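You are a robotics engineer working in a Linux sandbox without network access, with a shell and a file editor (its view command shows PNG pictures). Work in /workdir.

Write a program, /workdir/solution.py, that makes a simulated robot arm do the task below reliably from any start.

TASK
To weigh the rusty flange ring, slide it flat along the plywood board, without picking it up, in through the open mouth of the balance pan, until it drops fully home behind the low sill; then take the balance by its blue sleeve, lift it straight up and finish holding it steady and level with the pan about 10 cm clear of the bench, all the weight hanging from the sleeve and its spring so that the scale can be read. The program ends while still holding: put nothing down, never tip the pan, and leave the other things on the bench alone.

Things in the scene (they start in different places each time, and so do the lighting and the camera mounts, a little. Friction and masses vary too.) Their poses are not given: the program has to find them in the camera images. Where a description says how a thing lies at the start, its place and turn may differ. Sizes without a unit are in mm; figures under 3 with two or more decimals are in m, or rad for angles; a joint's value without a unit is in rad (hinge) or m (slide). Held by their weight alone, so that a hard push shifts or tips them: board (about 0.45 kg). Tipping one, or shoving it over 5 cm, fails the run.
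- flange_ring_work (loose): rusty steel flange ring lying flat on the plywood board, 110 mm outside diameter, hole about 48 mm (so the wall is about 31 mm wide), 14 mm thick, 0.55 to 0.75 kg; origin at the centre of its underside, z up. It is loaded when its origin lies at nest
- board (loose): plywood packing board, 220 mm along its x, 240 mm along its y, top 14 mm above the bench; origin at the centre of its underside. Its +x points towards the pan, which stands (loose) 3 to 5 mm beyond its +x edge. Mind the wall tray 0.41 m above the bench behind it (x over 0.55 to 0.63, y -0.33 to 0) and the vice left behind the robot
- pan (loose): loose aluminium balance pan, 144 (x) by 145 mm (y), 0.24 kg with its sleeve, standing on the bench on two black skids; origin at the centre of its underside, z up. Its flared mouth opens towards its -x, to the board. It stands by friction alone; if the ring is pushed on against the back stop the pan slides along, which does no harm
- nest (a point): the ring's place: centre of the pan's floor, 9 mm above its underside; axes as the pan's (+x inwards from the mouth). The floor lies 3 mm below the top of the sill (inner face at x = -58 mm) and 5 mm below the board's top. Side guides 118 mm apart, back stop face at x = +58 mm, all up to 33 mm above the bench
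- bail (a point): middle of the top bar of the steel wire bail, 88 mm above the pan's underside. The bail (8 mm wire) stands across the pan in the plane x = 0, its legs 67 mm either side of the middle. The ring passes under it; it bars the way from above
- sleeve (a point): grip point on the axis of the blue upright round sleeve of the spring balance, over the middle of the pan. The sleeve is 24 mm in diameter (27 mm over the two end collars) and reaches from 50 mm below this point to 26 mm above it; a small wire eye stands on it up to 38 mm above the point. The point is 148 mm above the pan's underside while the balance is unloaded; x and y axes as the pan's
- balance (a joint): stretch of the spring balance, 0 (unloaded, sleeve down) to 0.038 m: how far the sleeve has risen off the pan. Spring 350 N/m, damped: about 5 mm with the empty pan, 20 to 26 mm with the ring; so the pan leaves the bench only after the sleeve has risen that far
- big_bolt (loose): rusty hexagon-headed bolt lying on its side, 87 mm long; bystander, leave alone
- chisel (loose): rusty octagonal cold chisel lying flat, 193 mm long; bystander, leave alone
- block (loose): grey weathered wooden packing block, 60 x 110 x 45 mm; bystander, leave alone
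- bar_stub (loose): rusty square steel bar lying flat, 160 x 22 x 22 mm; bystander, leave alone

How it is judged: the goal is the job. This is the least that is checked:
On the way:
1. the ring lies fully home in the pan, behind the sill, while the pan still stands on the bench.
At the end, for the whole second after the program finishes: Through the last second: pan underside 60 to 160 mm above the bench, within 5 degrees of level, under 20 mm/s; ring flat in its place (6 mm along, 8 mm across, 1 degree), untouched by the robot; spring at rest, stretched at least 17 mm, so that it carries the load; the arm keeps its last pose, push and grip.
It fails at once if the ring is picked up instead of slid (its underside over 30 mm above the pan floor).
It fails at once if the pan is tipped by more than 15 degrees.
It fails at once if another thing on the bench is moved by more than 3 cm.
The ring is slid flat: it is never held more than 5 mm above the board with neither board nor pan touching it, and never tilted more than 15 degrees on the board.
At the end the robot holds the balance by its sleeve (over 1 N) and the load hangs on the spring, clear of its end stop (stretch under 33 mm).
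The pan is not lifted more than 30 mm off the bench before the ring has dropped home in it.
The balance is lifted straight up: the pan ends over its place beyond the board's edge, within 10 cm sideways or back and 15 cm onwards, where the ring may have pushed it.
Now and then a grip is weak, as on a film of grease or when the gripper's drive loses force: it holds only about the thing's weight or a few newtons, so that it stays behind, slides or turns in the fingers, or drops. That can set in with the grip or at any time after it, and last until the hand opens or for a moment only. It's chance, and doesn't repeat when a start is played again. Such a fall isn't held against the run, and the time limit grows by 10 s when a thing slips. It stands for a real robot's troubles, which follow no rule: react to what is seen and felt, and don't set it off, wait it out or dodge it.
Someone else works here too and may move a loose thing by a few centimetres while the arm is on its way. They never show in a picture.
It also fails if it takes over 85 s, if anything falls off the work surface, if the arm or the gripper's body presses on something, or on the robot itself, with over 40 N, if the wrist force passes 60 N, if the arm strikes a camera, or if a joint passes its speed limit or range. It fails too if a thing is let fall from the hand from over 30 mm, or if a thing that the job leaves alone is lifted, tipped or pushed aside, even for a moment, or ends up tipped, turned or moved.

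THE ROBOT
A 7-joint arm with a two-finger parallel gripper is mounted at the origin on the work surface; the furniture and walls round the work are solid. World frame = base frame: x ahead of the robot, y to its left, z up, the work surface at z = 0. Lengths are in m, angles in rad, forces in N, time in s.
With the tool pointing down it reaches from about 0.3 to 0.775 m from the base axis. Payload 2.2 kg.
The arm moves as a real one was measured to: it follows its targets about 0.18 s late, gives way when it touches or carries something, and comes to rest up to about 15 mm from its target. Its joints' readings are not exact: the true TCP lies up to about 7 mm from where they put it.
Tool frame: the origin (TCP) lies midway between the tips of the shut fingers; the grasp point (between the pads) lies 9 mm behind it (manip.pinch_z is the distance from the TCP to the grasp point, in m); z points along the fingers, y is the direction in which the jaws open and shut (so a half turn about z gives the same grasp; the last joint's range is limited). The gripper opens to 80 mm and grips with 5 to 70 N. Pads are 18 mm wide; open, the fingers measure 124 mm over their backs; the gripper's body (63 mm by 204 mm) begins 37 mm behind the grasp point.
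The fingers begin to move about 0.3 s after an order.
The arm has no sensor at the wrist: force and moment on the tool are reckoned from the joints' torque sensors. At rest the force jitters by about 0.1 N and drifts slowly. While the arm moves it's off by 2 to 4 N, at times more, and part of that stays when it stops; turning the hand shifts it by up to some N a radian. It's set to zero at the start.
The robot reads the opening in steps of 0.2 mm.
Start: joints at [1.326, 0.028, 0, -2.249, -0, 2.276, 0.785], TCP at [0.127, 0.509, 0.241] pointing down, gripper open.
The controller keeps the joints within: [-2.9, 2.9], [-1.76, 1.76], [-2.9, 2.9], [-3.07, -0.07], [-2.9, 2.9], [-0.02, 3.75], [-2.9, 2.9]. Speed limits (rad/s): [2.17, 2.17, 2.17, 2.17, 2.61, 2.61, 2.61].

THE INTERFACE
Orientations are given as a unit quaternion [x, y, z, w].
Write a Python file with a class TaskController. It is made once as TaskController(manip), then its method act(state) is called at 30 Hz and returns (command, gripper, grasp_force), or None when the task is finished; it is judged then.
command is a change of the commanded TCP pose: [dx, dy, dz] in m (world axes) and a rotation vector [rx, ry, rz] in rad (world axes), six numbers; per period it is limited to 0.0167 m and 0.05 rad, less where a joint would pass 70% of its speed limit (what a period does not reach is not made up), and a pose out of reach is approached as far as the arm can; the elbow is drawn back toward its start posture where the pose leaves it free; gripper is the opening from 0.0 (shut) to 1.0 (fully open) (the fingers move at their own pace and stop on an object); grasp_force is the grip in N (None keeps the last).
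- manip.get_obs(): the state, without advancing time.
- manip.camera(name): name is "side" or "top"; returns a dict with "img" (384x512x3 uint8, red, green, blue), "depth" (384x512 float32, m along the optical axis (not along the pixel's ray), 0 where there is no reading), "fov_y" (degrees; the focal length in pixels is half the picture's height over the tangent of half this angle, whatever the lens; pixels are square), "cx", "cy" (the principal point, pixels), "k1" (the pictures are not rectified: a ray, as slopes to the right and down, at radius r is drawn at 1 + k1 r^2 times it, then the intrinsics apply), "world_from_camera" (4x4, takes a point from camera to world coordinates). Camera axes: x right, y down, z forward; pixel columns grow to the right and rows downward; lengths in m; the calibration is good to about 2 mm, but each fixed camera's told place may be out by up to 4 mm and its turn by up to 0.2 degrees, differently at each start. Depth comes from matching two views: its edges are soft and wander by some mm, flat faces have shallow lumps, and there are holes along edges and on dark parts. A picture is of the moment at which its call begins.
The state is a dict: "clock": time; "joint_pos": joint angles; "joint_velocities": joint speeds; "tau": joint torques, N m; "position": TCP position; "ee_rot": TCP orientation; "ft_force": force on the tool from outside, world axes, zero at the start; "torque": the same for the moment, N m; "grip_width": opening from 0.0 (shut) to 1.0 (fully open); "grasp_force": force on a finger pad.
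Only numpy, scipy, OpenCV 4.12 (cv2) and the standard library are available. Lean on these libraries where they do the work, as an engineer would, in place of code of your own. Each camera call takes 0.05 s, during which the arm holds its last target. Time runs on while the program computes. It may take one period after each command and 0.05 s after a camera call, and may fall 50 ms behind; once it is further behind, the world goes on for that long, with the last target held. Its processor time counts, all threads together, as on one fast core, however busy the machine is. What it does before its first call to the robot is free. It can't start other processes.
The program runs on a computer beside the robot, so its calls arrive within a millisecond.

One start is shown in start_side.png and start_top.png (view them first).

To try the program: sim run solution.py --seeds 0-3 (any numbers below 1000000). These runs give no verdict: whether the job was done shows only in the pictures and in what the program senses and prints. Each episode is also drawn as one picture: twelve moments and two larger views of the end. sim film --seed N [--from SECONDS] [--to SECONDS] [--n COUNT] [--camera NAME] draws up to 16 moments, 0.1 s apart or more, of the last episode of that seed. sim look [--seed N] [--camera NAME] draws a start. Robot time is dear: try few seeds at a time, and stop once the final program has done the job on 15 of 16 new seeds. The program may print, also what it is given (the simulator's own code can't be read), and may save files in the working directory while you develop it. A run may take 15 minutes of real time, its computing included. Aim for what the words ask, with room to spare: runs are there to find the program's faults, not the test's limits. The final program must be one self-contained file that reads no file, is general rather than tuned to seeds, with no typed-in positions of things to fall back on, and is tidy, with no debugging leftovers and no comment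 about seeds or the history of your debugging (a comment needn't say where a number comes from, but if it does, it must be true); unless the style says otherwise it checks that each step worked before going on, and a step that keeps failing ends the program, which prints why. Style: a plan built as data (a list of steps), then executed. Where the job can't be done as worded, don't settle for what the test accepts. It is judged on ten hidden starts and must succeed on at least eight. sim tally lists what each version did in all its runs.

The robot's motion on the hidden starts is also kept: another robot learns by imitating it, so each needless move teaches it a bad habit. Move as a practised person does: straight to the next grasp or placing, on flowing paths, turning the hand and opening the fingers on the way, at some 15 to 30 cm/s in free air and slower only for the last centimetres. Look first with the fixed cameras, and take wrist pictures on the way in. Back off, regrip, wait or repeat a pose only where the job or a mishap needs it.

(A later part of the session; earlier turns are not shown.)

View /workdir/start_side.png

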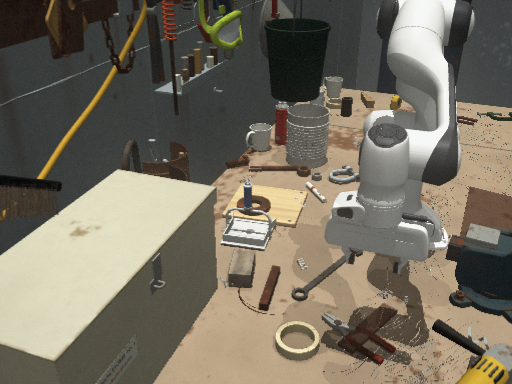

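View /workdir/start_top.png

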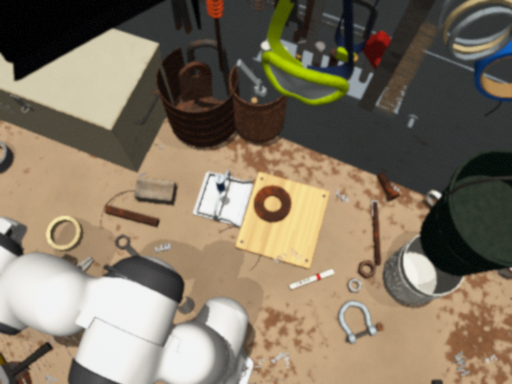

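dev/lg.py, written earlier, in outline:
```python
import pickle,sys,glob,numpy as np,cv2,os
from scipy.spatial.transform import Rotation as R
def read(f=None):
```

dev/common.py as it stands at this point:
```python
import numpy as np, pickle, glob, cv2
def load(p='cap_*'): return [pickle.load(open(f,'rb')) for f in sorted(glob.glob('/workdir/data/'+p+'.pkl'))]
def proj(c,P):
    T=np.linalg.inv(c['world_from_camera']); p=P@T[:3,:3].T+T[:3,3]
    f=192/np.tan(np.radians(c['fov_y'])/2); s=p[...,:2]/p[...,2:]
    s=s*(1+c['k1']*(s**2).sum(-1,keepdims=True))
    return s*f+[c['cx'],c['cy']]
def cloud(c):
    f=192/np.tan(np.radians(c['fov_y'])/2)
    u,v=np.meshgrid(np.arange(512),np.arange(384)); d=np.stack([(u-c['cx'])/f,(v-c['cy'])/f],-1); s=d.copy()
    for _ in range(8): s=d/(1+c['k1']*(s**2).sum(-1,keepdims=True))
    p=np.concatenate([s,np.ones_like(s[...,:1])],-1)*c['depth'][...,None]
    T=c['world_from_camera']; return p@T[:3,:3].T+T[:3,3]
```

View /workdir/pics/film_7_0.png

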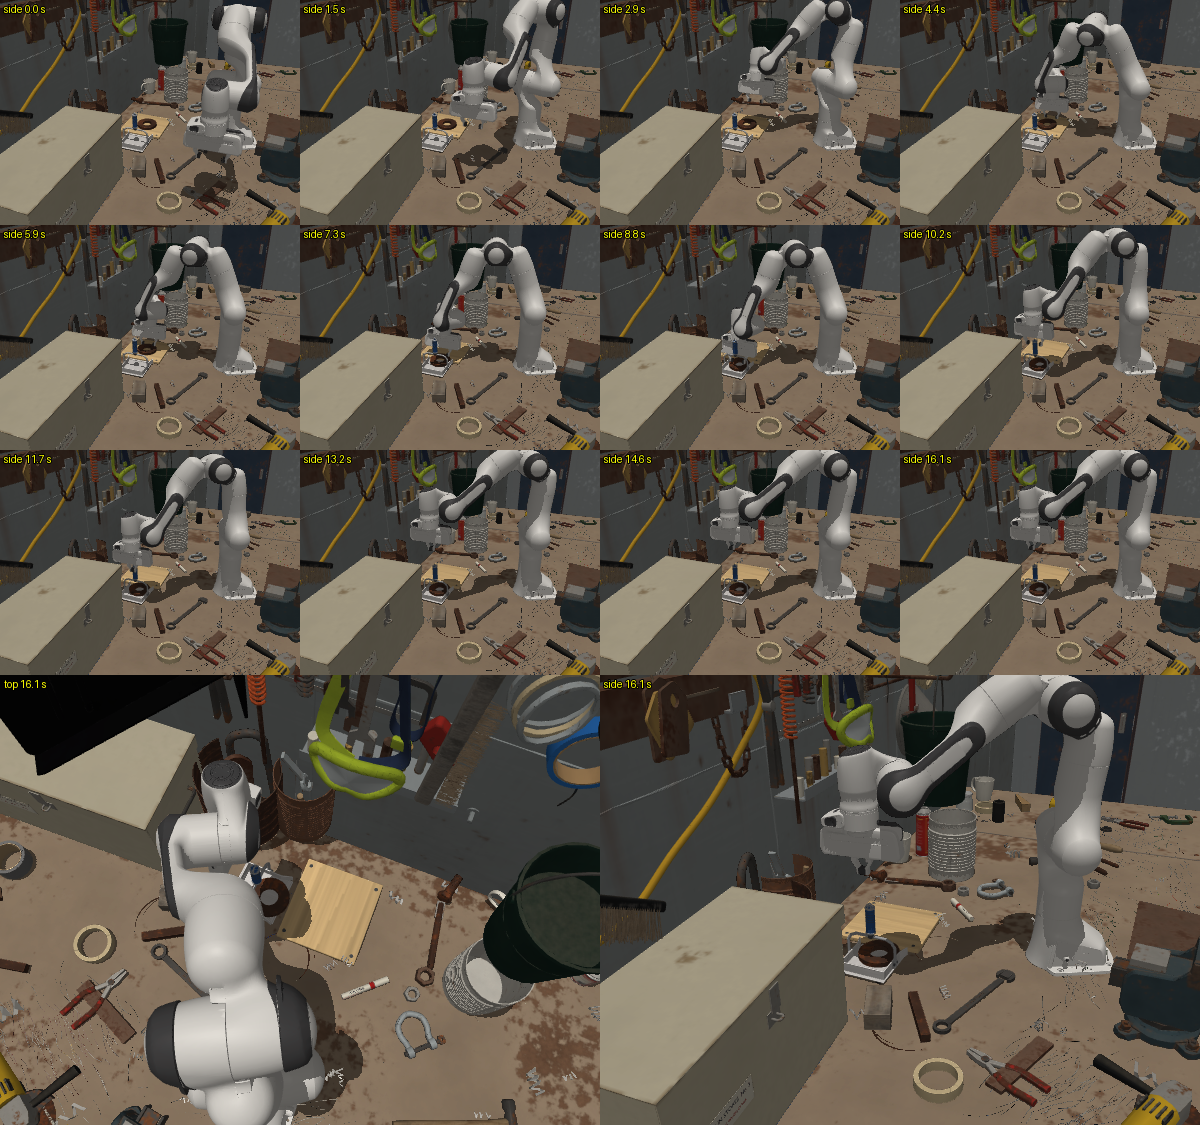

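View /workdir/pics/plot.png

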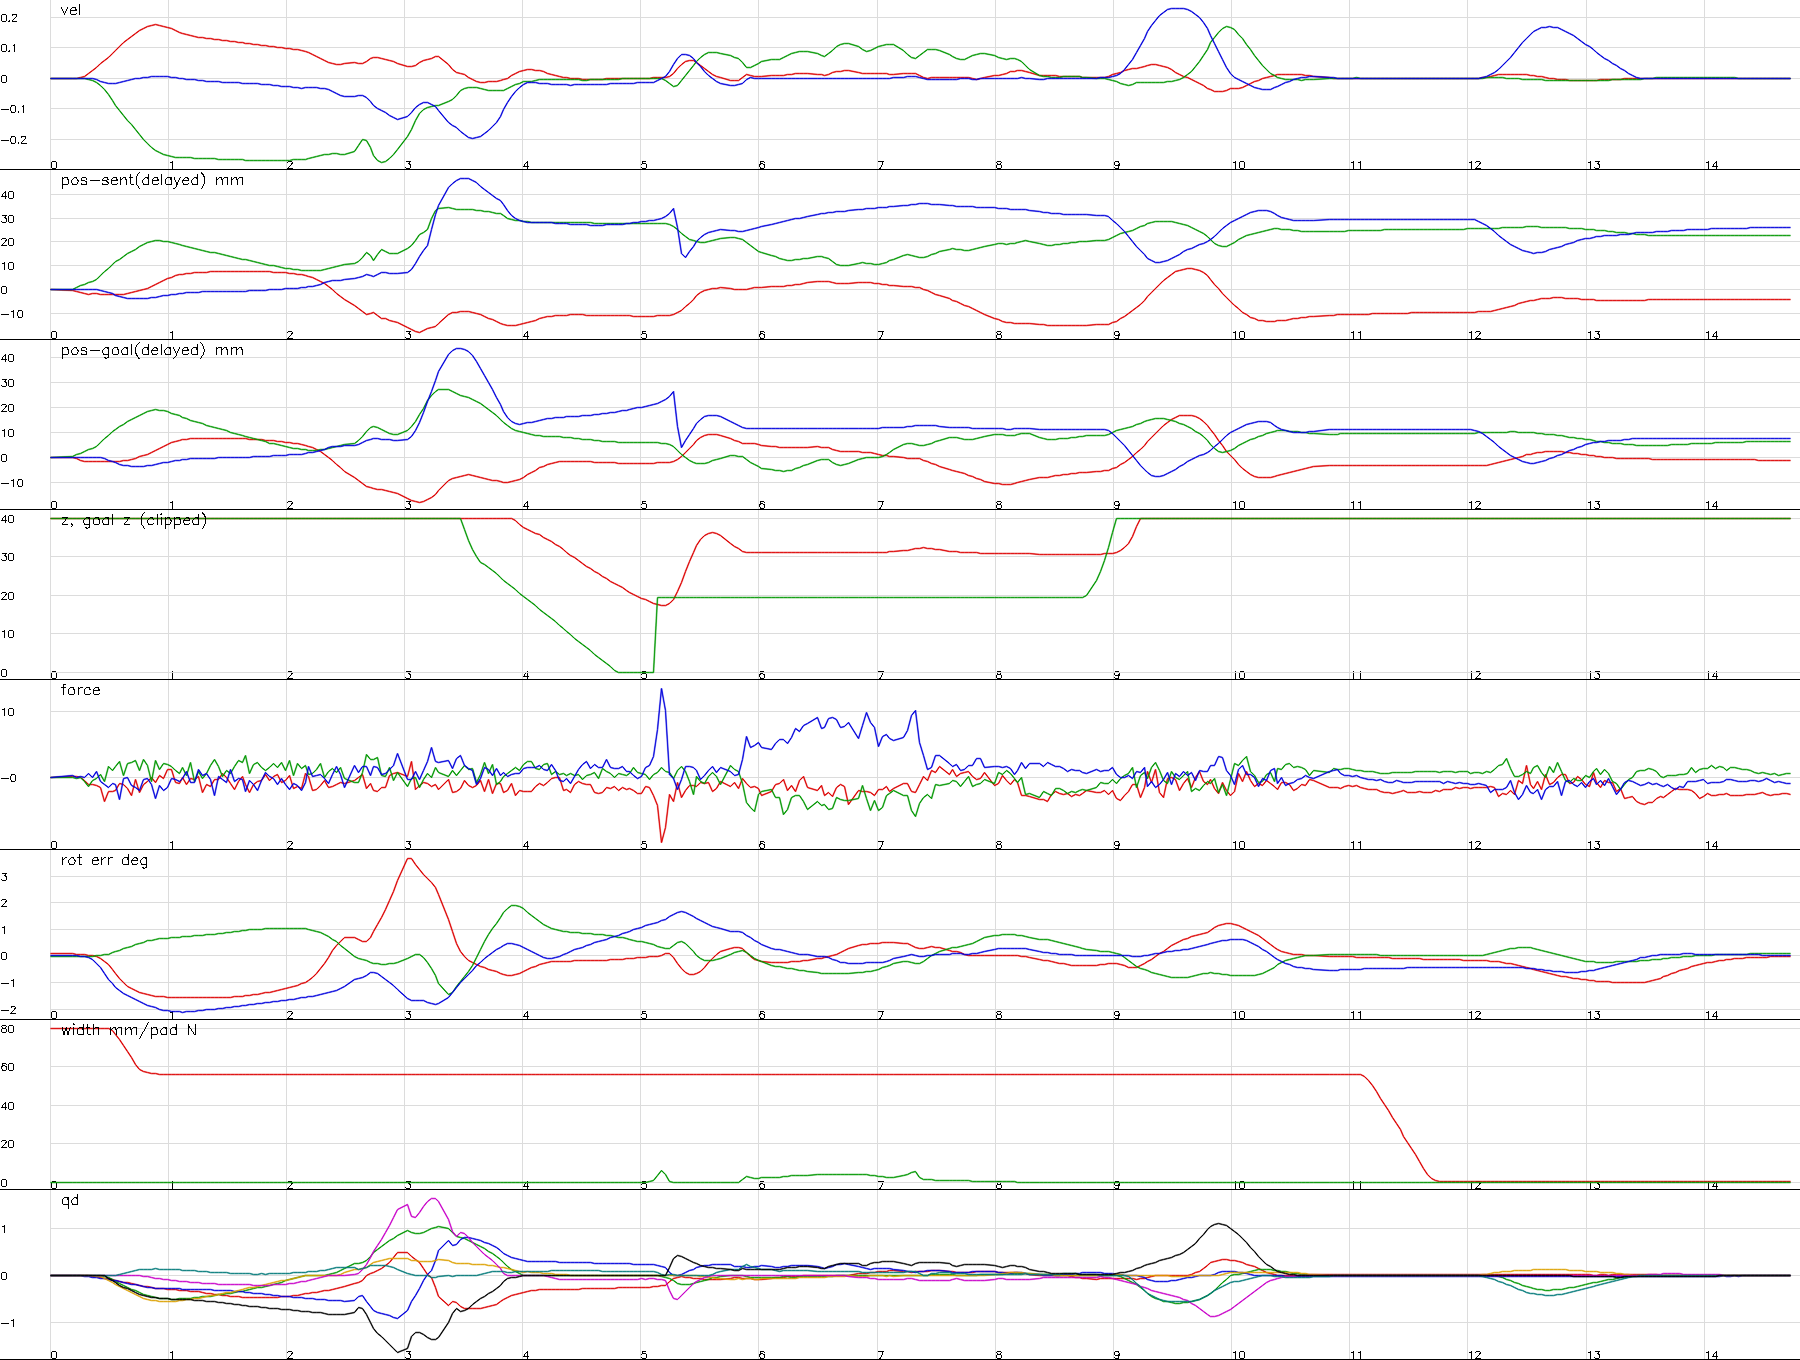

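```bash
cd /workdir/dev; cat > kin.py <<'E'
import numpy as np
from scipy.spatial.transform import Rotation as R
A=[0,0,0,.0825,-.0825,0,.088];Dd=[.333,0,.316,0,.384,0,0];AL=np.array([0,-1,1,1,-1,1,1])*np.pi/2
def fk(q):
    T=np.eye(4);zs=[];os=[]
    for a,d,al,t in zip(A,Dd,AL,q):
        ca,sa,c,s=np.cos(al),np.sin(al),np.cos(t),np.sin(t)
        T=T@np.array([[c,-s,0,a],[s*ca,c*ca,-sa,-d*sa],[s*sa,c*sa,ca,d*ca],[0,0,0,1]]);zs.append(T[:3,2]);os.append(T[:3,3])
    E=np.eye(4);E[:3,:3]=R.from_euler('z',-np.pi/4).as_matrix();E[2,3]=.107+.1122;T=T@E
    J=np.vstack([np.cross(zs,T[:3,3]-np.array(os)).T,np.array(zs).T])
    return T,J,np.array(os)
E
cat > a1.py <<'E'
from lg import *;from kin import fk
np.set_printoptions(precision=3,suppress=True,linewidth=200)
S,C=read()
for s in S[::6]:
    st=s[1];T,J,o=fk(st['joint_pos']);print('%.2f'%st['clock'],st['joint_pos'],st['position'],(T[:3,3]-st['position'])*1e3,o[3])
print(np.diff([s[1]['clock'] for s in S])[:120])
E
python3 a1.py
```

```text
0.00 [ 1.326  0.027  0.    -2.248 -0.     2.276  0.785] [0.127 0.51  0.242] [ 0. -0.  0.] [0.022 0.088 0.647]
0.36 [ 1.325  0.027 -0.002 -2.248 -0.     2.276  0.785] [0.129 0.509 0.242] [ 0. -0.  0.] [0.022 0.088 0.647]
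0.56 [ 1.313  0.02  -0.015 -2.262  0.     2.276  0.777] [0.14  0.501 0.24 ] [ 0. -0.  0.] [0.024 0.085 0.647]
0.76 [ 1.282 -0.029 -0.047 -2.325 -0.     2.29   0.721] [0.166 0.474 0.238] [ 0. -0.  0.] [0.025 0.069 0.651]
0.96 [ 1.231 -0.116 -0.097 -2.428 -0.008  2.317  0.631] [0.2   0.429 0.239] [ 0. -0. -0.] [0.023 0.04  0.656]
1.16 [ 1.171 -0.214 -0.152 -2.535 -0.03   2.342  0.531] [0.231 0.378 0.239] [ 0. -0.  0.] [0.016 0.007 0.659]
1.36 [ 1.101 -0.306 -0.211 -2.63  -0.061  2.36   0.426] [0.258 0.326 0.238] [ 0. -0. -0.] [ 0.007 -0.024  0.659]
1.56 [ 1.018 -0.385 -0.273 -2.706 -0.097  2.372  0.311] [0.283 0.273 0.236] [ 0. -0.  0.] [-0.005 -0.05   0.656]
1.76 [ 0.926 -0.447 -0.344 -2.762 -0.136  2.379  0.184] [0.306 0.219 0.232] [ 0. -0.  0.] [-0.018 -0.07   0.652]
1.96 [ 0.834 -0.488 -0.425 -2.796 -0.175  2.386  0.047] [0.327 0.166 0.228] [ 0. -0.  0.] [-0.03  -0.083  0.647]
2.16 [ 0.75  -0.5   -0.516 -2.807 -0.207  2.398 -0.099] [0.346 0.112 0.222] [ 0. -0. -0.] [-0.037 -0.09   0.645]
2.36 [ 0.68  -0.5   -0.616 -2.807 -0.219  2.416 -0.255] [0.36  0.061 0.216] [ 0. -0.  0.] [-0.042 -0.095  0.643]
2.61 [ 0.621 -0.464 -0.748 -2.793 -0.218  2.458 -0.458] [ 0.373 -0.001  0.202] [ 0. -0.  0.] [-0.038 -0.096  0.643]
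2.81 [ 0.625 -0.381 -0.873 -2.748 -0.142  2.496 -0.652] [ 0.385 -0.047  0.187] [ 0. -0.  0.] [-0.018 -0.091  0.646]
3.06 [ 0.722 -0.176 -1.079 -2.66   0.173  2.528 -1.03 ] [ 0.397 -0.106  0.156] [ 0. -0.  0.] [ 0.035 -0.066  0.651]
3.26 [ 0.749  0.01  -1.105 -2.599  0.461  2.527 -1.284] [ 0.408 -0.128  0.139] [ 0. -0.  0.] [ 0.08  -0.027  0.649]
3.51 [ 0.608  0.243 -0.94  -2.525  0.755  2.524 -1.531] [ 0.42  -0.145  0.103] [ 0. -0.  0.] [0.139 0.016 0.628]
3.71 [ 0.47   0.375 -0.789 -2.477  0.88   2.528 -1.643] [ 0.418 -0.152  0.065] [ 0. -0.  0.] [0.178 0.025 0.606]
3.91 [ 0.361  0.442 -0.684 -2.441  0.911  2.544 -1.684] [ 0.417 -0.159  0.041] [ 0. -0.  0.] [0.199 0.019 0.591]
4.11 [ 0.29   0.448 -0.619 -2.424  0.911  2.56  -1.687] [ 0.422 -0.162  0.036] [ 0. -0.  0.] [0.203 0.011 0.589]
4.31 [ 0.23   0.448 -0.561 -2.415  0.905  2.578 -1.687] [ 0.425 -0.163  0.033] [ 0. -0.  0.] [0.205 0.003 0.588]
4.51 [ 0.173  0.448 -0.505 -2.413  0.889  2.599 -1.687] [ 0.425 -0.164  0.028] [ 0. -0.  0.] [ 0.206 -0.005  0.587]
4.71 [ 0.118  0.448 -0.453 -2.412  0.872  2.619 -1.687] [ 0.425 -0.164  0.024] [ 0. -0.  0.] [ 0.207 -0.012  0.586]
4.91 [ 0.065  0.448 -0.402 -2.412  0.857  2.638 -1.687] [ 0.425 -0.165  0.021] [ 0. -0.  0.] [ 0.207 -0.019  0.585]
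5.11 [ 0.016  0.448 -0.354 -2.412  0.842  2.655 -1.687] [ 0.425 -0.165  0.018] [ 0. -0.  0.] [ 0.207 -0.025  0.584]
5.31 [-0.017  0.437 -0.329 -2.412  0.797  2.661 -1.662] [ 0.426 -0.167  0.021] [-0. -0.  0.] [ 0.204 -0.03   0.586]
5.51 [-0.026  0.402 -0.31  -2.412  0.744  2.661 -1.598] [ 0.437 -0.162  0.035] [ 0. -0.  0.] [ 0.195 -0.03   0.593]
5.76 [-0.046  0.391 -0.253 -2.425  0.741  2.674 -1.556] [ 0.44  -0.142  0.034] [-0. -0.  0.] [ 0.193 -0.029  0.595]
5.96 [-0.057  0.389 -0.215 -2.44   0.741  2.707 -1.531] [ 0.44  -0.132  0.031] [ 0. -0.  0.] [ 0.193 -0.029  0.595]
6.21 [-0.071  0.379 -0.167 -2.456  0.741  2.738 -1.497] [ 0.442 -0.117  0.031] [ 0. -0.  0.] [ 0.191 -0.027  0.596]
6.41 [-0.075  0.373 -0.126 -2.466  0.741  2.76  -1.462] [ 0.445 -0.101  0.031] [ 0. -0.  0.] [ 0.19  -0.025  0.597]
6.66 [-0.075  0.369 -0.08  -2.475  0.741  2.781 -1.416] [ 0.448 -0.08   0.031] [ 0. -0.  0.] [ 0.19  -0.021  0.598]
6.91 [-0.071  0.369 -0.027 -2.478  0.735  2.801 -1.355] [ 0.454 -0.053  0.031] [ 0. -0. -0.] [ 0.19  -0.016  0.598]
7.11 [-0.055  0.369  0.002 -2.48   0.721  2.813 -1.3  ] [ 0.457 -0.033  0.031] [ 0. -0. -0.] [ 0.191 -0.01   0.598]
7.36 [-0.033  0.368  0.028 -2.481  0.701  2.83  -1.235] [ 0.461 -0.011  0.032] [ 0. -0.  0.] [ 0.191 -0.004  0.598]
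7.61 [-0.01   0.372  0.052 -2.481  0.676  2.84  -1.165] [0.462 0.012 0.031] [ 0. -0.  0.] [0.192 0.002 0.597]
7.81 [ 0.006  0.375  0.066 -2.481  0.658  2.849 -1.121] [0.462 0.025 0.031] [ 0. -0. -0.] [0.192 0.006 0.597]
8.06 [ 0.025  0.379  0.085 -2.476  0.635  2.856 -1.065] [0.463 0.044 0.031] [ 0. -0.  0.] [0.193 0.012 0.596]
8.26 [ 0.038  0.388  0.096 -2.464  0.618  2.86  -1.026] [0.468 0.056 0.031] [ 0. -0. -0.] [0.195 0.015 0.595]
8.51 [ 0.039  0.394  0.101 -2.457  0.603  2.867 -1.004] [0.471 0.06  0.03 ] [-0. -0.  0.] [0.197 0.016 0.593]
8.71 [ 0.036  0.395  0.106 -2.456  0.597  2.874 -0.996] [0.472 0.061 0.031] [ 0. -0. -0.] [0.197 0.016 0.593]
8.96 [ 0.021  0.397  0.12  -2.456  0.588  2.879 -0.991] [0.473 0.061 0.031] [ 0. -0.  0.] [0.197 0.014 0.593]
9.16 [ 0.008  0.388  0.124 -2.454  0.567  2.876 -0.979] [0.477 0.058 0.035] [ 0. -0.  0.] [0.195 0.012 0.594]
9.36 [-0.001  0.325  0.114 -2.454  0.517  2.817 -0.939] [0.485 0.055 0.061] [ 0. -0. -0.] [0.179 0.009 0.606]
9.56 [-0.001  0.215  0.092 -2.455  0.438  2.711 -0.866] [0.491 0.053 0.105] [ 0. -0.  0.] [0.148 0.007 0.624]
9.76 [ 0.008  0.107  0.085 -2.456  0.319  2.605 -0.741] [0.49  0.058 0.148] [ 0. -0. -0.] [0.115 0.008 0.638]
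9.96 [ 0.064  0.048  0.092 -2.454  0.154  2.541 -0.533] [0.482 0.085 0.17 ] [ 0. -0.  0.] [0.097 0.014 0.645]
10.16 [ 0.122  0.054  0.105 -2.441  0.036  2.517 -0.364] [0.476 0.113 0.17 ] [ 0. -0.  0.] [0.097 0.021 0.644]
10.36 [ 0.144  0.078  0.106 -2.427 -0.008  2.514 -0.297] [0.476 0.122 0.163] [ 0. -0.  0.] [0.104 0.024 0.642]
10.56 [ 0.144  0.094  0.104 -2.414 -0.015  2.508 -0.287] [0.479 0.122 0.161] [ 0. -0. -0.] [0.109 0.024 0.64 ]
10.86 [ 0.149  0.096  0.097 -2.406 -0.016  2.501 -0.287] [0.481 0.121 0.162] [ 0. -0. -0.] [0.11  0.024 0.64 ]
11.06 [ 0.153  0.096  0.093 -2.406 -0.016  2.501 -0.287] [0.481 0.121 0.162] [ 0. -0.  0.] [0.11  0.025 0.64 ]
11.26 [ 0.158  0.096  0.088 -2.406 -0.016  2.501 -0.287] [0.481 0.121 0.162] [ 0. -0. -0.] [0.11  0.025 0.64 ]
11.46 [ 0.163  0.096  0.083 -2.406 -0.016  2.501 -0.287] [0.481 0.121 0.162] [ 0. -0.  0.] [0.11  0.025 0.64 ]
11.66 [ 0.168  0.096  0.079 -2.406 -0.016  2.501 -0.287] [0.481 0.121 0.162] [ 0. -0. -0.] [0.109 0.025 0.64 ]
11.86 [ 0.172  0.096  0.074 -2.406 -0.016  2.501 -0.287] [0.481 0.121 0.162] [ 0. -0. -0.] [0.109 0.025 0.64 ]
12.06 [ 0.176  0.096  0.071 -2.406 -0.016  2.501 -0.287] [0.481 0.121 0.162] [ 0. -0. -0.] [0.109 0.025 0.64 ]
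12.26 [ 0.18   0.096  0.067 -2.4   -0.016  2.491 -0.287] [0.482 0.121 0.163] [ 0. -0.  0.] [0.109 0.026 0.64 ]
12.46 [ 0.183  0.074  0.064 -2.381 -0.016  2.448 -0.287] [0.484 0.122 0.178] [ 0. -0.  0.] [0.103 0.024 0.642]
12.66 [ 0.185  0.02   0.061 -2.357 -0.016  2.372 -0.287] [0.486 0.121 0.207] [ 0. -0. -0.] [0.086 0.021 0.647]
12.86 [ 0.188 -0.038  0.057 -2.333 -0.016  2.292 -0.287] [0.486 0.12  0.24 ] [ 0. -0. -0.] [0.068 0.018 0.652]
13.06 [ 0.191 -0.08   0.053 -2.313 -0.016  2.233 -0.291] [0.484 0.118 0.264] [ 0. -0.  0.] [0.055 0.015 0.655]
13.26 [ 0.193 -0.101  0.049 -2.3   -0.016  2.198 -0.297] [0.483 0.117 0.278] [ 0. -0.  0.] [0.048 0.014 0.656]
13.46 [ 0.196 -0.106  0.045 -2.296 -0.016  2.189 -0.302] [0.483 0.116 0.281] [ 0. -0.  0.] [0.047 0.013 0.656]
13.66 [ 0.199 -0.106  0.041 -2.296 -0.012  2.188 -0.308] [0.483 0.116 0.281] [ 0. -0.  0.] [0.047 0.013 0.656]
13.86 [ 0.201 -0.106  0.038 -2.296 -0.005  2.188 -0.313] [0.483 0.117 0.281] [ 0. -0.  0.] [0.047 0.013 0.656]
14.06 [ 0.203 -0.106  0.036 -2.296 -0.     2.188 -0.316] [0.483 0.117 0.281] [ 0. -0. -0.] [0.047 0.013 0.656]
14.26 [ 0.205 -0.106  0.034 -2.296  0.002  2.188 -0.317] [0.483 0.117 0.281] [ 0. -0. -0.] [0.047 0.013 0.656]
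14.46 [ 0.206 -0.106  0.032 -2.296  0.003  2.188 -0.318] [0.483 0.118 0.281] [-0. -0. -0.] [0.047 0.013 0.656]
14.66 [ 0.208 -0.106  0.031 -2.296  0.004  2.188 -0.318] [0.483 0.118 0.281] [ 0. -0. -0.] [0.047 0.013 0.656]
[0.192 0.033 0.033 0.033 0.033 0.033 0.033 0.033 0.033 0.033 0.033 0.033 0.033 0.033 0.033 0.033 0.033 0.033 0.033 0.033 0.033 0.033 0.033 0.033 0.033 0.033 0.033 0.033 0.033 0.033 0.033 0.033 0.033
 0.033 0.033 0.033 0.033 0.033 0.033 0.033 0.033 0.033 0.033 0.033 0.033 0.033 0.033 0.033 0.033 0.033 0.033 0.033 0.033 0.033 0.033 0.033 0.033 0.033 0.033 0.033 0.033 0.033 0.033 0.033 0.033 0.033
 0.033 0.033 0.033 0.033 0.083 0.033 0.033 0.033 0.033 0.033 0.033 0.033 0.033 0.033 0.033 0.033 0.083 0.033 0.033 0.033 0.033 0.033 0.033 0.033 0.033 0.083 0.033 0.033 0.033 0.033 0.033 0.033 0.033
 0.033 0.033 0.033 0.033 0.033 0.033 0.033 0.033 0.033 0.033 0.033 0.033 0.033 0.033 0.033 0.033 0.033 0.033 0.033 0.033 0.033]
```

```bash
cd /workdir/dev; cat > a2.py <<'E'
from lg import *;from kin import fk
from scipy.optimize import least_squares
np.set_printoptions(precision=4,suppress=True,linewidth=200)
S,C=read()
S=[s for s in S if s[2] is not None]
t=np.array([s[1]['clock'] for s in S]);Q=np.array([s[1]['joint_pos'] for s in S]);U=np.array([s[2][0] for s in S])
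t[0]=t[1]-1/30
q0=Q[0];VL=np.array([2.17]*4+[2.61]*3)*.7/30
def ik(w,cap):
    q=q0.copy();out=[];cl=[]
    for u in U:
        T,J,_=fk(q);pt=T[:3,3]+u[:3];Rt=R.from_rotvec(u[3:]).as_matrix()@T[:3,:3]
        Ji=np.linalg.pinv(J);n=(np.eye(7)-Ji@J)@(w*(q0-q))/30
        n*=min(1,cap/30/(np.abs(n).max()+1e-12))
        dq=Ji@u+n
        T,J,_=fk(q+dq);dq+=np.linalg.pinv(J)@np.r_[pt-T[:3,3],R.from_matrix(Rt@T[:3,:3].T).as_rotvec()]
        s=min(1,1/np.max(np.abs(dq)/VL+1e-12));q=q+dq*s;out.append(q);cl.append(s)
    return np.array(out),np.array(cl)
tt=np.arange(t[0],t[-1],1/120)
def dyn(QC,d,tau,f,t2):
    X=np.column_stack([np.interp(tt-d,t,c) for c in QC.T]);q=q0.copy();v=0*q;o=[]
    for x in X:
        e=x-q;v+=(np.sign(e)*np.maximum(np.abs(e)-f,0)/tau-v)*(1-np.exp(-1/120/t2));q=q+v/120;o.append(q)
    return np.column_stack([np.interp(t,tt,c) for c in np.array(o).T])
cache={}
def res(p):
    k=tuple(p[:8])
    if k not in cache: cache[k]=ik(p[:7],p[7])
    return (dyn(cache[k][0],p[8],p[9:16],p[16:23],p[23])-Q).ravel()
p=np.r_[.05,.05,1,.05,.05,.05,.05,1,.05,[.12]*7,[.008]*7,.03]
r=least_squares(res,p,bounds=(0,10),x_scale=np.abs(p),max_nfev=25,loss='soft_l1',f_scale=.01,diff_step=1e-3)
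p=r.x;print(p[:8],p[8],p[9:16],p[16:23],p[23],res(p).reshape(-1,7).std(0))
QC,cl=ik(p[:7],p[7]);np.save('fit.npy',p)
plot(t,[('res',res(p).reshape(-1,7)),('clip',cl),('qc-q',QC-Q)],'../pics/plot.png',H=300)
E
OMP_NUM_THREADS=1 python3 a2.py
```

View /workdir/pics/plot.png

```text
[0.0004 0.     0.6351 5.8759 0.5902 0.0019 0.0742 6.3841] 0.11082891078942216 [0.1524 0.1805 0.1548 0.2055 0.11   0.1024 0.1173] [0.0053 0.0123 0.0016 0.0147 0.0202 0.0168 0.0301] 0.014629279347398052 [0.0134 0.0124 0.0066 0.0083 0.0051 0.0071 0.0058]
```

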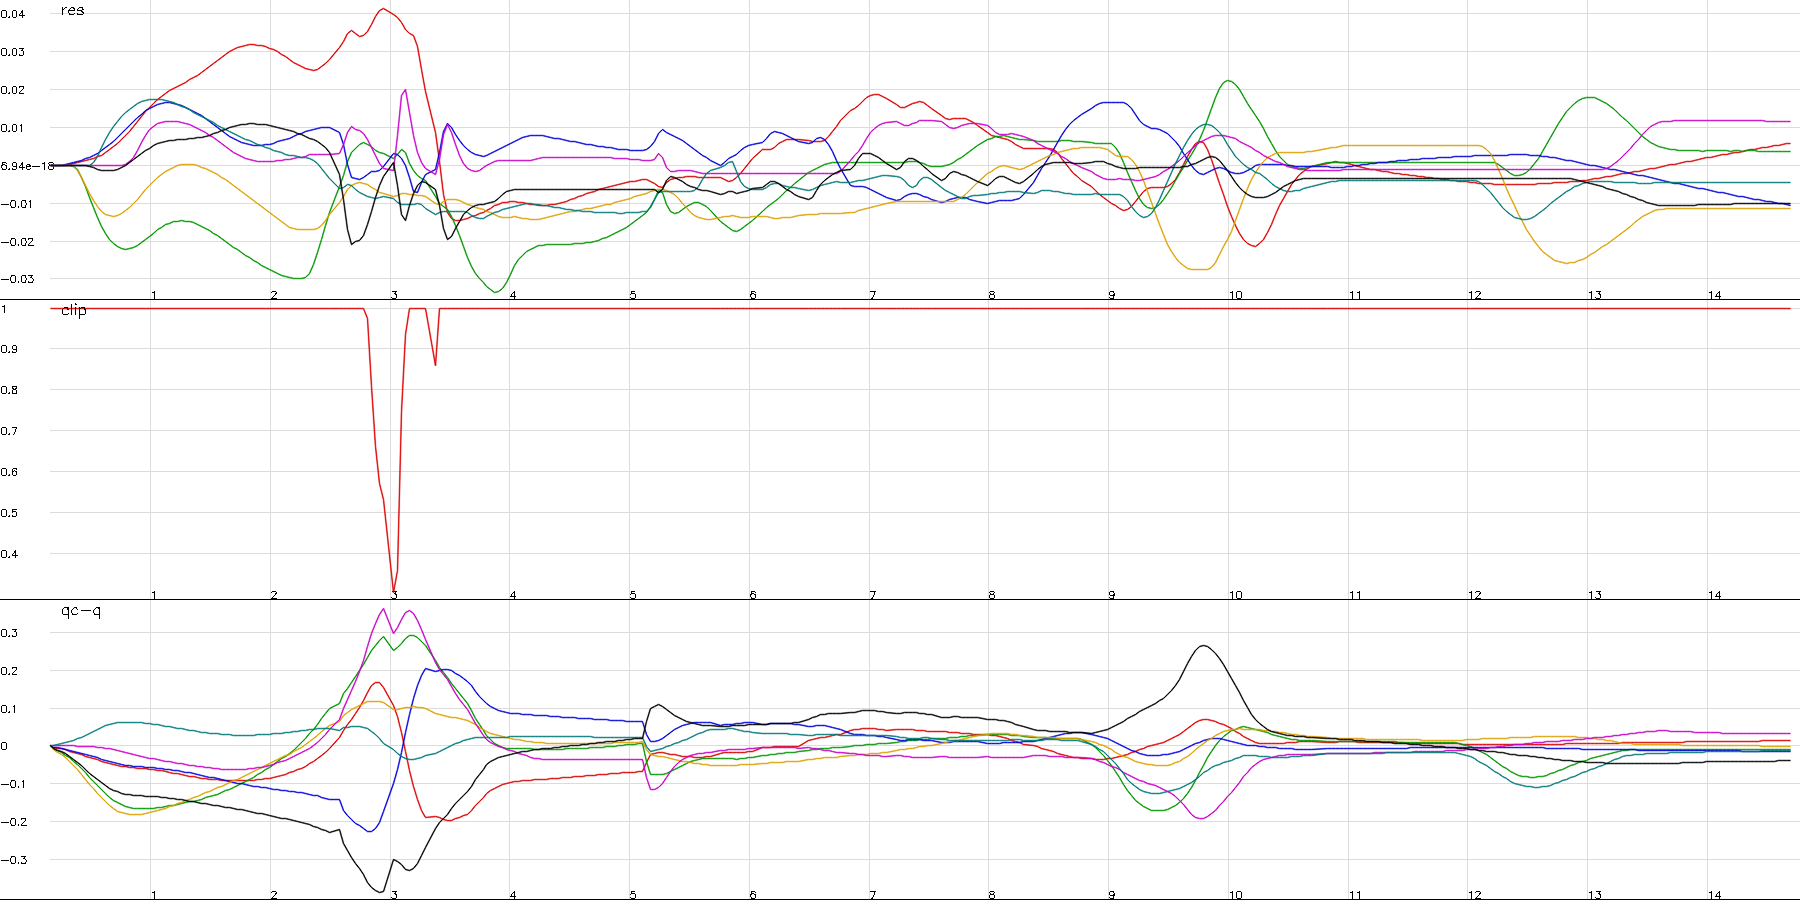

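```bash
cd /workdir/dev; cat > a3.py <<'E'
import numpy as np
from kin import *
from scipy.interpolate import BPoly
np.set_printoptions(precision=2,suppress=True,linewidth=200)
q0=np.array([1.326,.027,0,-2.248,0,2.276,.785]);VL=np.array([2.17]*4+[2.61]*3)*.7/30
w=np.array([0,0,.6,0,.6,0,0.05])
ori=lambda p:R.from_euler('ZYX',[p[3],-p[4],np.pi])
def run(poses,cruise,acc=0.5,dec=0.3):
    L=np.r_[0,np.cumsum(np.linalg.norm(np.diff(poses[:,:3],axis=0),axis=1))];s=v=0;q=q0.copy();m=[];n=0
    while s<L[-1]:
        v=min(v+acc/30,cruise,np.sqrt(.03**2+2*dec*(L[-1]-s)));s+=v/30;p=np.array([np.interp(s,L,c) for c in poses.T])
        dq=0*q
        for k in range(2):
            T,J,_=fk(q+dq);Ji=np.linalg.pinv(J);dq=dq+Ji@np.r_[p[:3]-T[:3,3],(ori(p)*R.from_matrix(T[:3,:3]).inv()).as_rotvec()]
            if k==0:dq+=(np.eye(7)-Ji@J)@(w*(q0-q))/30
        q=q+dq;m.append(np.abs(dq)/VL)
    return np.max(m,0),len(m)/30,q
def clear(poses):
    # hand body + fingers vs toolbox corner and sleeve
    tb=sl=9
    for p in poses:
        pts=p[:3]+ori(p).apply([[x,y,z] for x in(-.032,.032) for y in np.linspace(-.102,.102,9) for z in(-.046,-.11)]+[[0,y,z] for y in(-.05,0,.05) for z in(0,-.04)])
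        tb=min(tb,np.hypot(np.maximum(0,.48+.2*np.maximum(pts[:,1]-.33,0)-pts[:,0]),np.maximum(0,.32-pts[:,1])).min())
        for S in([.43,.02],[.43,.1],[.5,.05]):
            sl=min(sl,np.hypot(np.maximum(np.linalg.norm(pts[:,:2]-S,axis=1)-.014,0),np.maximum(pts[:,2]-.186,0)).min())
    return tb,sl
start=np.array([.127,.51,.242,1.326,0])
for r1,z1,z2,cr,dec in[(.9,.24,.2,.28,.35),(1.1,.24,.2,.28,.2),(1.2,.26,.2,.28,.2),(1.2,.28,.2,.28,.15),(1.2,.28,.16,.25,.15),(1.3,.3,.16,.28,.15),(1.3,.3,.22,.28,.15),(1.0,.2,.14,.28,.15)]:
  print(r1,z1,z2,cr,dec)
  for end in([.43,-.17,.03,1.35,.21],[.36,-.15,.03,1.1,.21],[.5,-.28,.03,1.8,.21],[.42,-.3,.03,1.3,.21]):
    end=np.array(end);mid=(start+end)/2;mid[:2]*=.5*r1/np.hypot(*mid[:2]);mid[2]=z1;mid[3:]=end[3:]
    P=BPoly(np.array([start,mid,end+[0,0,z2,0,0],end+[0,0,.08,0,0],end])[:,None],[0,1])(np.linspace(0,1,60))
    m,T,q=run(P,cr,dec=dec);print('   ',m,'%.1f'%T,q,np.array(clear(P))*100)
E
python3 a3.py
```

```text
0.9 0.24 0.2 0.28 0.35
    [0.71 0.93 0.61 0.38 1.13 0.13 1.09] 3.6 [ 0.17  0.46 -0.52 -2.4   0.91  2.59 -1.71] [9.81 1.77]
    [2.4  2.93 2.17 0.73 4.52 1.24 3.34] 3.5 [ 0.43  0.39 -0.72 -2.61  1.21  2.65 -1.73] [11.81  3.54]
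    [0.62 0.64 0.36 0.41 0.53 0.15 0.7 ] 4.0 [-0.13  0.67 -0.43 -1.96  0.6   2.34 -1.98] [8.9  3.17]
    [0.79 0.93 0.54 0.4  1.   0.19 0.98] 4.0 [-0.12  0.56 -0.51 -2.2   0.8   2.47 -1.78] [10.92  3.37]
1.1 0.24 0.2 0.28 0.2
    [0.46 0.54 0.38 0.27 0.61 0.12 0.72] 3.9 [ 0.06  0.43 -0.41 -2.41  0.84  2.63 -1.66] [5.7  1.11]
    [0.75 1.02 0.8  0.29 1.84 0.23 1.47] 3.8 [ 0.3   0.35 -0.6  -2.62  1.15  2.7  -1.69] [7.87 1.36]
    [0.52 0.44 0.25 0.32 0.3  0.12 0.56] 4.3 [-0.22  0.65 -0.33 -1.96  0.52  2.37 -1.93] [5.11 3.05]
    [0.57 0.6  0.35 0.3  0.59 0.11 0.72] 4.3 [-0.22  0.53 -0.41 -2.21  0.72  2.51 -1.73] [7.12 3.17]
1.2 0.26 0.2 0.28 0.2
    [0.42 0.47 0.35 0.21 0.52 0.1  0.65] 4.0 [ 0.02  0.42 -0.38 -2.41  0.82  2.64 -1.65] [3.65 1.32]
    [0.61 0.87 0.69 0.25 1.57 0.17 1.3 ] 3.8 [ 0.27  0.34 -0.57 -2.62  1.14  2.71 -1.68] [5.86 1.3 ]
    [0.48 0.38 0.23 0.28 0.23 0.12 0.51] 4.4 [-0.24  0.64 -0.31 -1.97  0.5   2.38 -1.91] [3.2  3.69]
    [0.52 0.52 0.32 0.25 0.47 0.11 0.64] 4.4 [-0.25  0.53 -0.38 -2.21  0.7   2.52 -1.72] [5.27 3.61]
1.2 0.28 0.2 0.28 0.15
    [0.39 0.42 0.32 0.21 0.46 0.09 0.57] 4.2 [-0.    0.42 -0.35 -2.41  0.8   2.65 -1.64] [3.65 1.8 ]
    [0.53 0.73 0.6  0.24 1.33 0.16 1.1 ] 4.0 [ 0.23  0.33 -0.54 -2.62  1.13  2.72 -1.68] [5.86 1.78]
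    [0.45 0.39 0.23 0.26 0.25 0.11 0.52] 4.6 [-0.26  0.64 -0.28 -1.97  0.48  2.38 -1.9 ] [3.2  4.36]
    [0.48 0.48 0.3  0.24 0.46 0.1  0.62] 4.6 [-0.27  0.52 -0.35 -2.22  0.68  2.53 -1.71] [5.27 4.29]
1.2 0.28 0.16 0.25 0.15
    [0.38 0.37 0.3  0.19 0.4  0.09 0.55] 4.4 [-0.02  0.42 -0.34 -2.41  0.79  2.65 -1.63] [3.65 0.62]
    [0.49 0.63 0.53 0.23 1.15 0.12 0.99] 4.2 [ 0.21  0.33 -0.52 -2.62  1.12  2.73 -1.67] [5.86 0.56]
    [0.43 0.33 0.2  0.25 0.2  0.1  0.46] 4.9 [-0.28  0.64 -0.27 -1.97  0.46  2.39 -1.89] [3.2 3.1]
    [0.45 0.42 0.27 0.22 0.39 0.1  0.55] 4.8 [-0.29  0.52 -0.34 -2.22  0.67  2.53 -1.7 ] [5.27 3.  ]
1.3 0.3 0.16 0.28 0.15
    [0.36 0.33 0.28 0.15 0.35 0.09 0.52] 4.2 [-0.04  0.41 -0.32 -2.41  0.78  2.66 -1.62] [1.62 0.82]
    [0.47 0.58 0.5  0.24 1.05 0.12 0.93] 4.1 [ 0.2   0.33 -0.5  -2.62  1.11  2.74 -1.67] [3.8  0.72]
    [0.42 0.33 0.21 0.22 0.19 0.1  0.49] 4.6 [-0.28  0.63 -0.26 -1.97  0.46  2.39 -1.89] [1.28 3.57]
    [0.44 0.38 0.26 0.2  0.35 0.1  0.57] 4.6 [-0.3   0.52 -0.33 -2.22  0.66  2.54 -1.69] [3.51 3.65]
1.3 0.3 0.22 0.28 0.15
    [0.35 0.38 0.3  0.14 0.41 0.09 0.53] 4.3 [-0.03  0.41 -0.32 -2.41  0.79  2.65 -1.62] [1.62 2.95]
    [0.48 0.66 0.55 0.23 1.21 0.18 1.01] 4.1 [ 0.21  0.33 -0.51 -2.62  1.11  2.73 -1.67] [3.8  2.67]
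    [0.42 0.34 0.21 0.21 0.19 0.11 0.48] 4.7 [-0.28  0.63 -0.26 -1.97  0.46  2.39 -1.89] [1.28 5.58]
    [0.44 0.42 0.28 0.19 0.38 0.11 0.56] 4.7 [-0.29  0.52 -0.34 -2.22  0.67  2.53 -1.7 ] [3.51 5.63]
1.0 0.2 0.14 0.28 0.15
    [0.45 0.43 0.33 0.34 0.51 0.17 0.64] 4.0 [ 0.04  0.43 -0.39 -2.41  0.83  2.63 -1.65] [7.76 0.  ]
    [0.64 0.82 0.67 0.36 1.48 0.23 1.22] 3.8 [ 0.28  0.34 -0.58 -2.62  1.14  2.71 -1.69] [9.82 1.91]
    [0.5  0.45 0.28 0.35 0.35 0.15 0.61] 4.4 [-0.24  0.64 -0.31 -1.97  0.5   2.37 -1.92] [6.97 0.  ]
    [0.54 0.54 0.32 0.36 0.6  0.16 0.72] 4.4 [-0.24  0.53 -0.39 -2.21  0.71  2.52 -1.72] [9.01 0.  ]
```

```bash
cd /workdir/dev; cat > a3.py <<'E'
import numpy as np
from kin import *
from common import load,cloud
from scipy.spatial import cKDTree
from scipy.interpolate import BPoly
np.set_printoptions(precision=2,suppress=True,linewidth=200)
D=load();P=np.concatenate([cloud(d[n])[d[n]['depth']>0] for d in D[:2] for n in('top',)]+[cloud(D[0]['side'])[D[0]['side']['depth']>0]])
P=P[(P[:,2]>.21)&(P[:,2]<.8)&((P[:,0]>.45)|((P[:,1]<-.35)&(P[:,0]>.2)))];k=cKDTree(P);P=P[k.query_ball_point(P,.008,return_length=True)>8];K=cKDTree(P)
q0=np.array([1.326,.027,0,-2.248,0,2.276,.785]);VL=np.array([2.17]*4+[2.61]*3)*.7/30
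w=np.array([0,0,.6,0,.6,0,0.05])
ori=lambda p:R.from_euler('ZYX',[p[3],-p[4],np.pi])
def run(poses,cruise,acc=0.5,dec=0.3):
    L=np.r_[0,np.cumsum(np.linalg.norm(np.diff(poses[:,:3],axis=0),axis=1))];s=v=0;q=q0.copy();m=[];vs=[];cap=1;Q=[q]*6
    at=lambda s:np.array([np.interp(s,L,c) for c in poses.T])
    while s<L[-1]:
        a,b=at(s),at(s+.001);cap=0.001/np.max(np.abs(np.linalg.pinv(fk(Q[-6])[1])@np.r_[b[:3]-a[:3],(ori(b)*ori(a).inv()).as_rotvec()])/VL+1e-9)*30*.65
        v=min(v+acc/30,cruise,np.sqrt(.03**2+2*dec*(L[-1]-s)),cap);s+=v/30;p=at(s);vs.append(v)
        dq=0*q
        for k in range(2):
            T,J,_=fk(q+dq);Ji=np.linalg.pinv(J);dq=dq+Ji@np.r_[p[:3]-T[:3,3],(ori(p)*R.from_matrix(T[:3,:3]).inv()).as_rotvec()]
            if k==0:dq+=(np.eye(7)-Ji@J)@(w*(q0-q))/30
        q=q+dq;m.append(np.abs(dq)/VL);Q.append(q)
    return np.max(m),len(m)/30,np.array(vs[20::12])
def clear(poses):
    tb=sl=wr=9
    for p in poses:
        pts=p[:3]+ori(p).apply([[x,y,z] for x in(-.032,.032) for y in np.linspace(-.102,.102,9) for z in(-.046,-.11)]+[[0,y,z] for y in(-.05,0,.05) for z in(0,-.04)])
        tb=min(tb,K.query(pts)[0].min())
        wr=min(wr,K.query(p[:3]+ori(p).apply([[0,0,-z] for z in(.15,.2,.25,.28)]))[0].min()-.047)
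        for S in([.43,.02],[.43,.1],[.5,.03]):
            sl=min(sl,np.hypot(np.maximum(np.linalg.norm(pts[:,:2]-S,axis=1)-.014,0),np.maximum(pts[:,2]-.186,0)).min())
    return tb,wr,sl
start=np.array([.127,.51,.242,1.326,0])
for r1,z1,z2,z3,inw in[(.45,.24,.2,.1,0),(.5,.26,.2,.12,0),(.5,.26,.2,.12,.04),(.55,.28,.2,.12,.04),(.5,.28,.22,.14,.02),(.42,.24,.16,.1,.0)]:
  print(r1,z1,z2,z3,inw)
  for end in([.43,-.17,.03,1.35,.17],[.36,-.15,.03,1.1,.17],[.5,-.28,.03,1.8,.17],[.52,-.17,.03,1.8,.17],[.42,-.3,.03,1.3,.17]):
    end=np.array(end);mid=(start+end)/2;mid[:2]*=r1/np.hypot(*mid[:2]);mid[2]=z1;mid[3:]=end[3:]
    P=BPoly(np.array([start,mid,end+[-inw,0,z2,0,0],end+[0,0,z3,0,0],end])[:,None],[0,1])(np.linspace(0,1,60))
    m,T,q=run(P,.28);print('   %.2f %.1f'%(m,T),q,np.array(clear(P))*100)
print('end poses',[np.array(clear([np.array([x,y,.28,1.4,0])]))*100 for x,y in[(.51,.02),(.52,.0),(.48,.02),(.51,.1)]])
E
python3 a3.py
```

```text
0.45 0.24 0.2 0.1 0
   0.97 3.8 [0.28 0.28 0.28 0.28 0.28 0.28 0.16 0.12] [10.09  6.87  2.16]
   2.46 3.7 [0.28 0.28 0.28 0.28 0.28 0.28 0.07 0.11] [11.99 13.06  3.73]
   0.67 4.1 [0.28 0.28 0.28 0.28 0.28 0.28 0.27 0.23 0.11] [ 3.66 -0.01  3.42]
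   0.63 3.8 [0.28 0.28 0.28 0.28 0.28 0.28 0.26 0.13] [4.78 1.39 1.97]
   0.88 4.2 [0.28 0.28 0.28 0.28 0.28 0.28 0.27 0.25 0.12] [11.12  4.18  3.59]
0.5 0.26 0.2 0.12 0
   0.89 3.8 [0.28 0.28 0.28 0.28 0.28 0.28 0.18 0.13] [8.09 5.75 3.03]
   2.28 3.8 [0.28 0.28 0.28 0.28 0.28 0.28 0.12 0.12] [10.07 12.14  3.35]
   0.61 4.2 [0.28 0.28 0.28 0.28 0.28 0.28 0.28 0.25 0.12] [ 3.46 -0.74  4.26]
   0.57 3.9 [0.28 0.28 0.28 0.28 0.28 0.28 0.27 0.15] [4.56 0.7  2.88]
   0.79 4.2 [0.28 0.28 0.28 0.28 0.28 0.28 0.28 0.26 0.13] [9.36 4.16 4.5 ]
0.5 0.26 0.2 0.12 0.04
   1.04 3.8 [0.28 0.28 0.28 0.28 0.28 0.28 0.15 0.14] [8.63 6.85 2.87]
   2.80 3.8 [0.28 0.28 0.28 0.28 0.28 0.28 0.11 0.12] [10.64 13.36  4.36]
   0.64 4.2 [0.28 0.28 0.28 0.28 0.28 0.28 0.28 0.24 0.12] [3.99 0.11 4.27]
   0.60 3.8 [0.28 0.28 0.28 0.28 0.28 0.28 0.27 0.14] [5.02 1.35 2.84]
   0.88 4.2 [0.28 0.28 0.28 0.28 0.28 0.28 0.28 0.22 0.14] [9.73 4.11 4.5 ]
0.55 0.28 0.2 0.12 0.04
   0.93 3.8 [0.28 0.28 0.28 0.28 0.28 0.28 0.19 0.14] [6.61 6.17 3.44]
   2.53 3.8 [0.28 0.28 0.28 0.28 0.28 0.28 0.17 0.12] [ 8.67 12.77  3.8 ]
   0.58 4.2 [0.28 0.28 0.28 0.28 0.28 0.28 0.28 0.26 0.13] [ 3.91 -0.65  4.88]
   0.55 3.9 [0.28 0.28 0.28 0.28 0.28 0.28 0.28 0.16] [4.22 0.51 3.29]
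   0.80 4.2 [0.28 0.28 0.28 0.28 0.28 0.28 0.28 0.23 0.15] [7.87 4.11 5.21]
0.5 0.28 0.22 0.14 0.02
   1.04 3.9 [0.28 0.28 0.28 0.28 0.28 0.28 0.19 0.15] [8.41 5.33 4.64]
   2.74 3.8 [0.28 0.28 0.28 0.28 0.28 0.28 0.19 0.12] [10.39 12.07  5.14]
   0.63 4.2 [0.28 0.28 0.28 0.28 0.28 0.28 0.28 0.26 0.14] [ 3.66 -1.28  5.91]
   0.59 3.9 [0.28 0.28 0.28 0.28 0.28 0.28 0.28 0.16 0.04] [ 4.64 -0.5   4.53]
   0.86 4.3 [0.28 0.28 0.28 0.28 0.28 0.28 0.28 0.22 0.15] [9.54 4.11 6.12]
0.42 0.24 0.16 0.1 0.0
   0.98 3.7 [0.28 0.28 0.28 0.28 0.28 0.28 0.16 0.11] [11.26  8.12  0.7 ]
   2.61 3.7 [0.28 0.28 0.28 0.28 0.28 0.28 0.05 0.09] [13.12 14.    4.09]
   0.72 4.1 [0.28 0.28 0.28 0.28 0.28 0.28 0.27 0.22 0.1 ] [3.85 0.8  2.25]
   0.67 3.8 [0.28 0.28 0.28 0.28 0.28 0.28 0.24 0.12] [4.96 1.95 0.7 ]
   0.93 4.1 [0.28 0.28 0.28 0.28 0.28 0.28 0.23 0.24 0.11] [11.62  4.19  2.87]
end poses [array([4.43, 0.26, 9.4 ]), array([ 3.33, -1.93,  9.66]), array([6.64, 1.89, 9.4 ]), array([4.57, 6.93, 9.57])]
```

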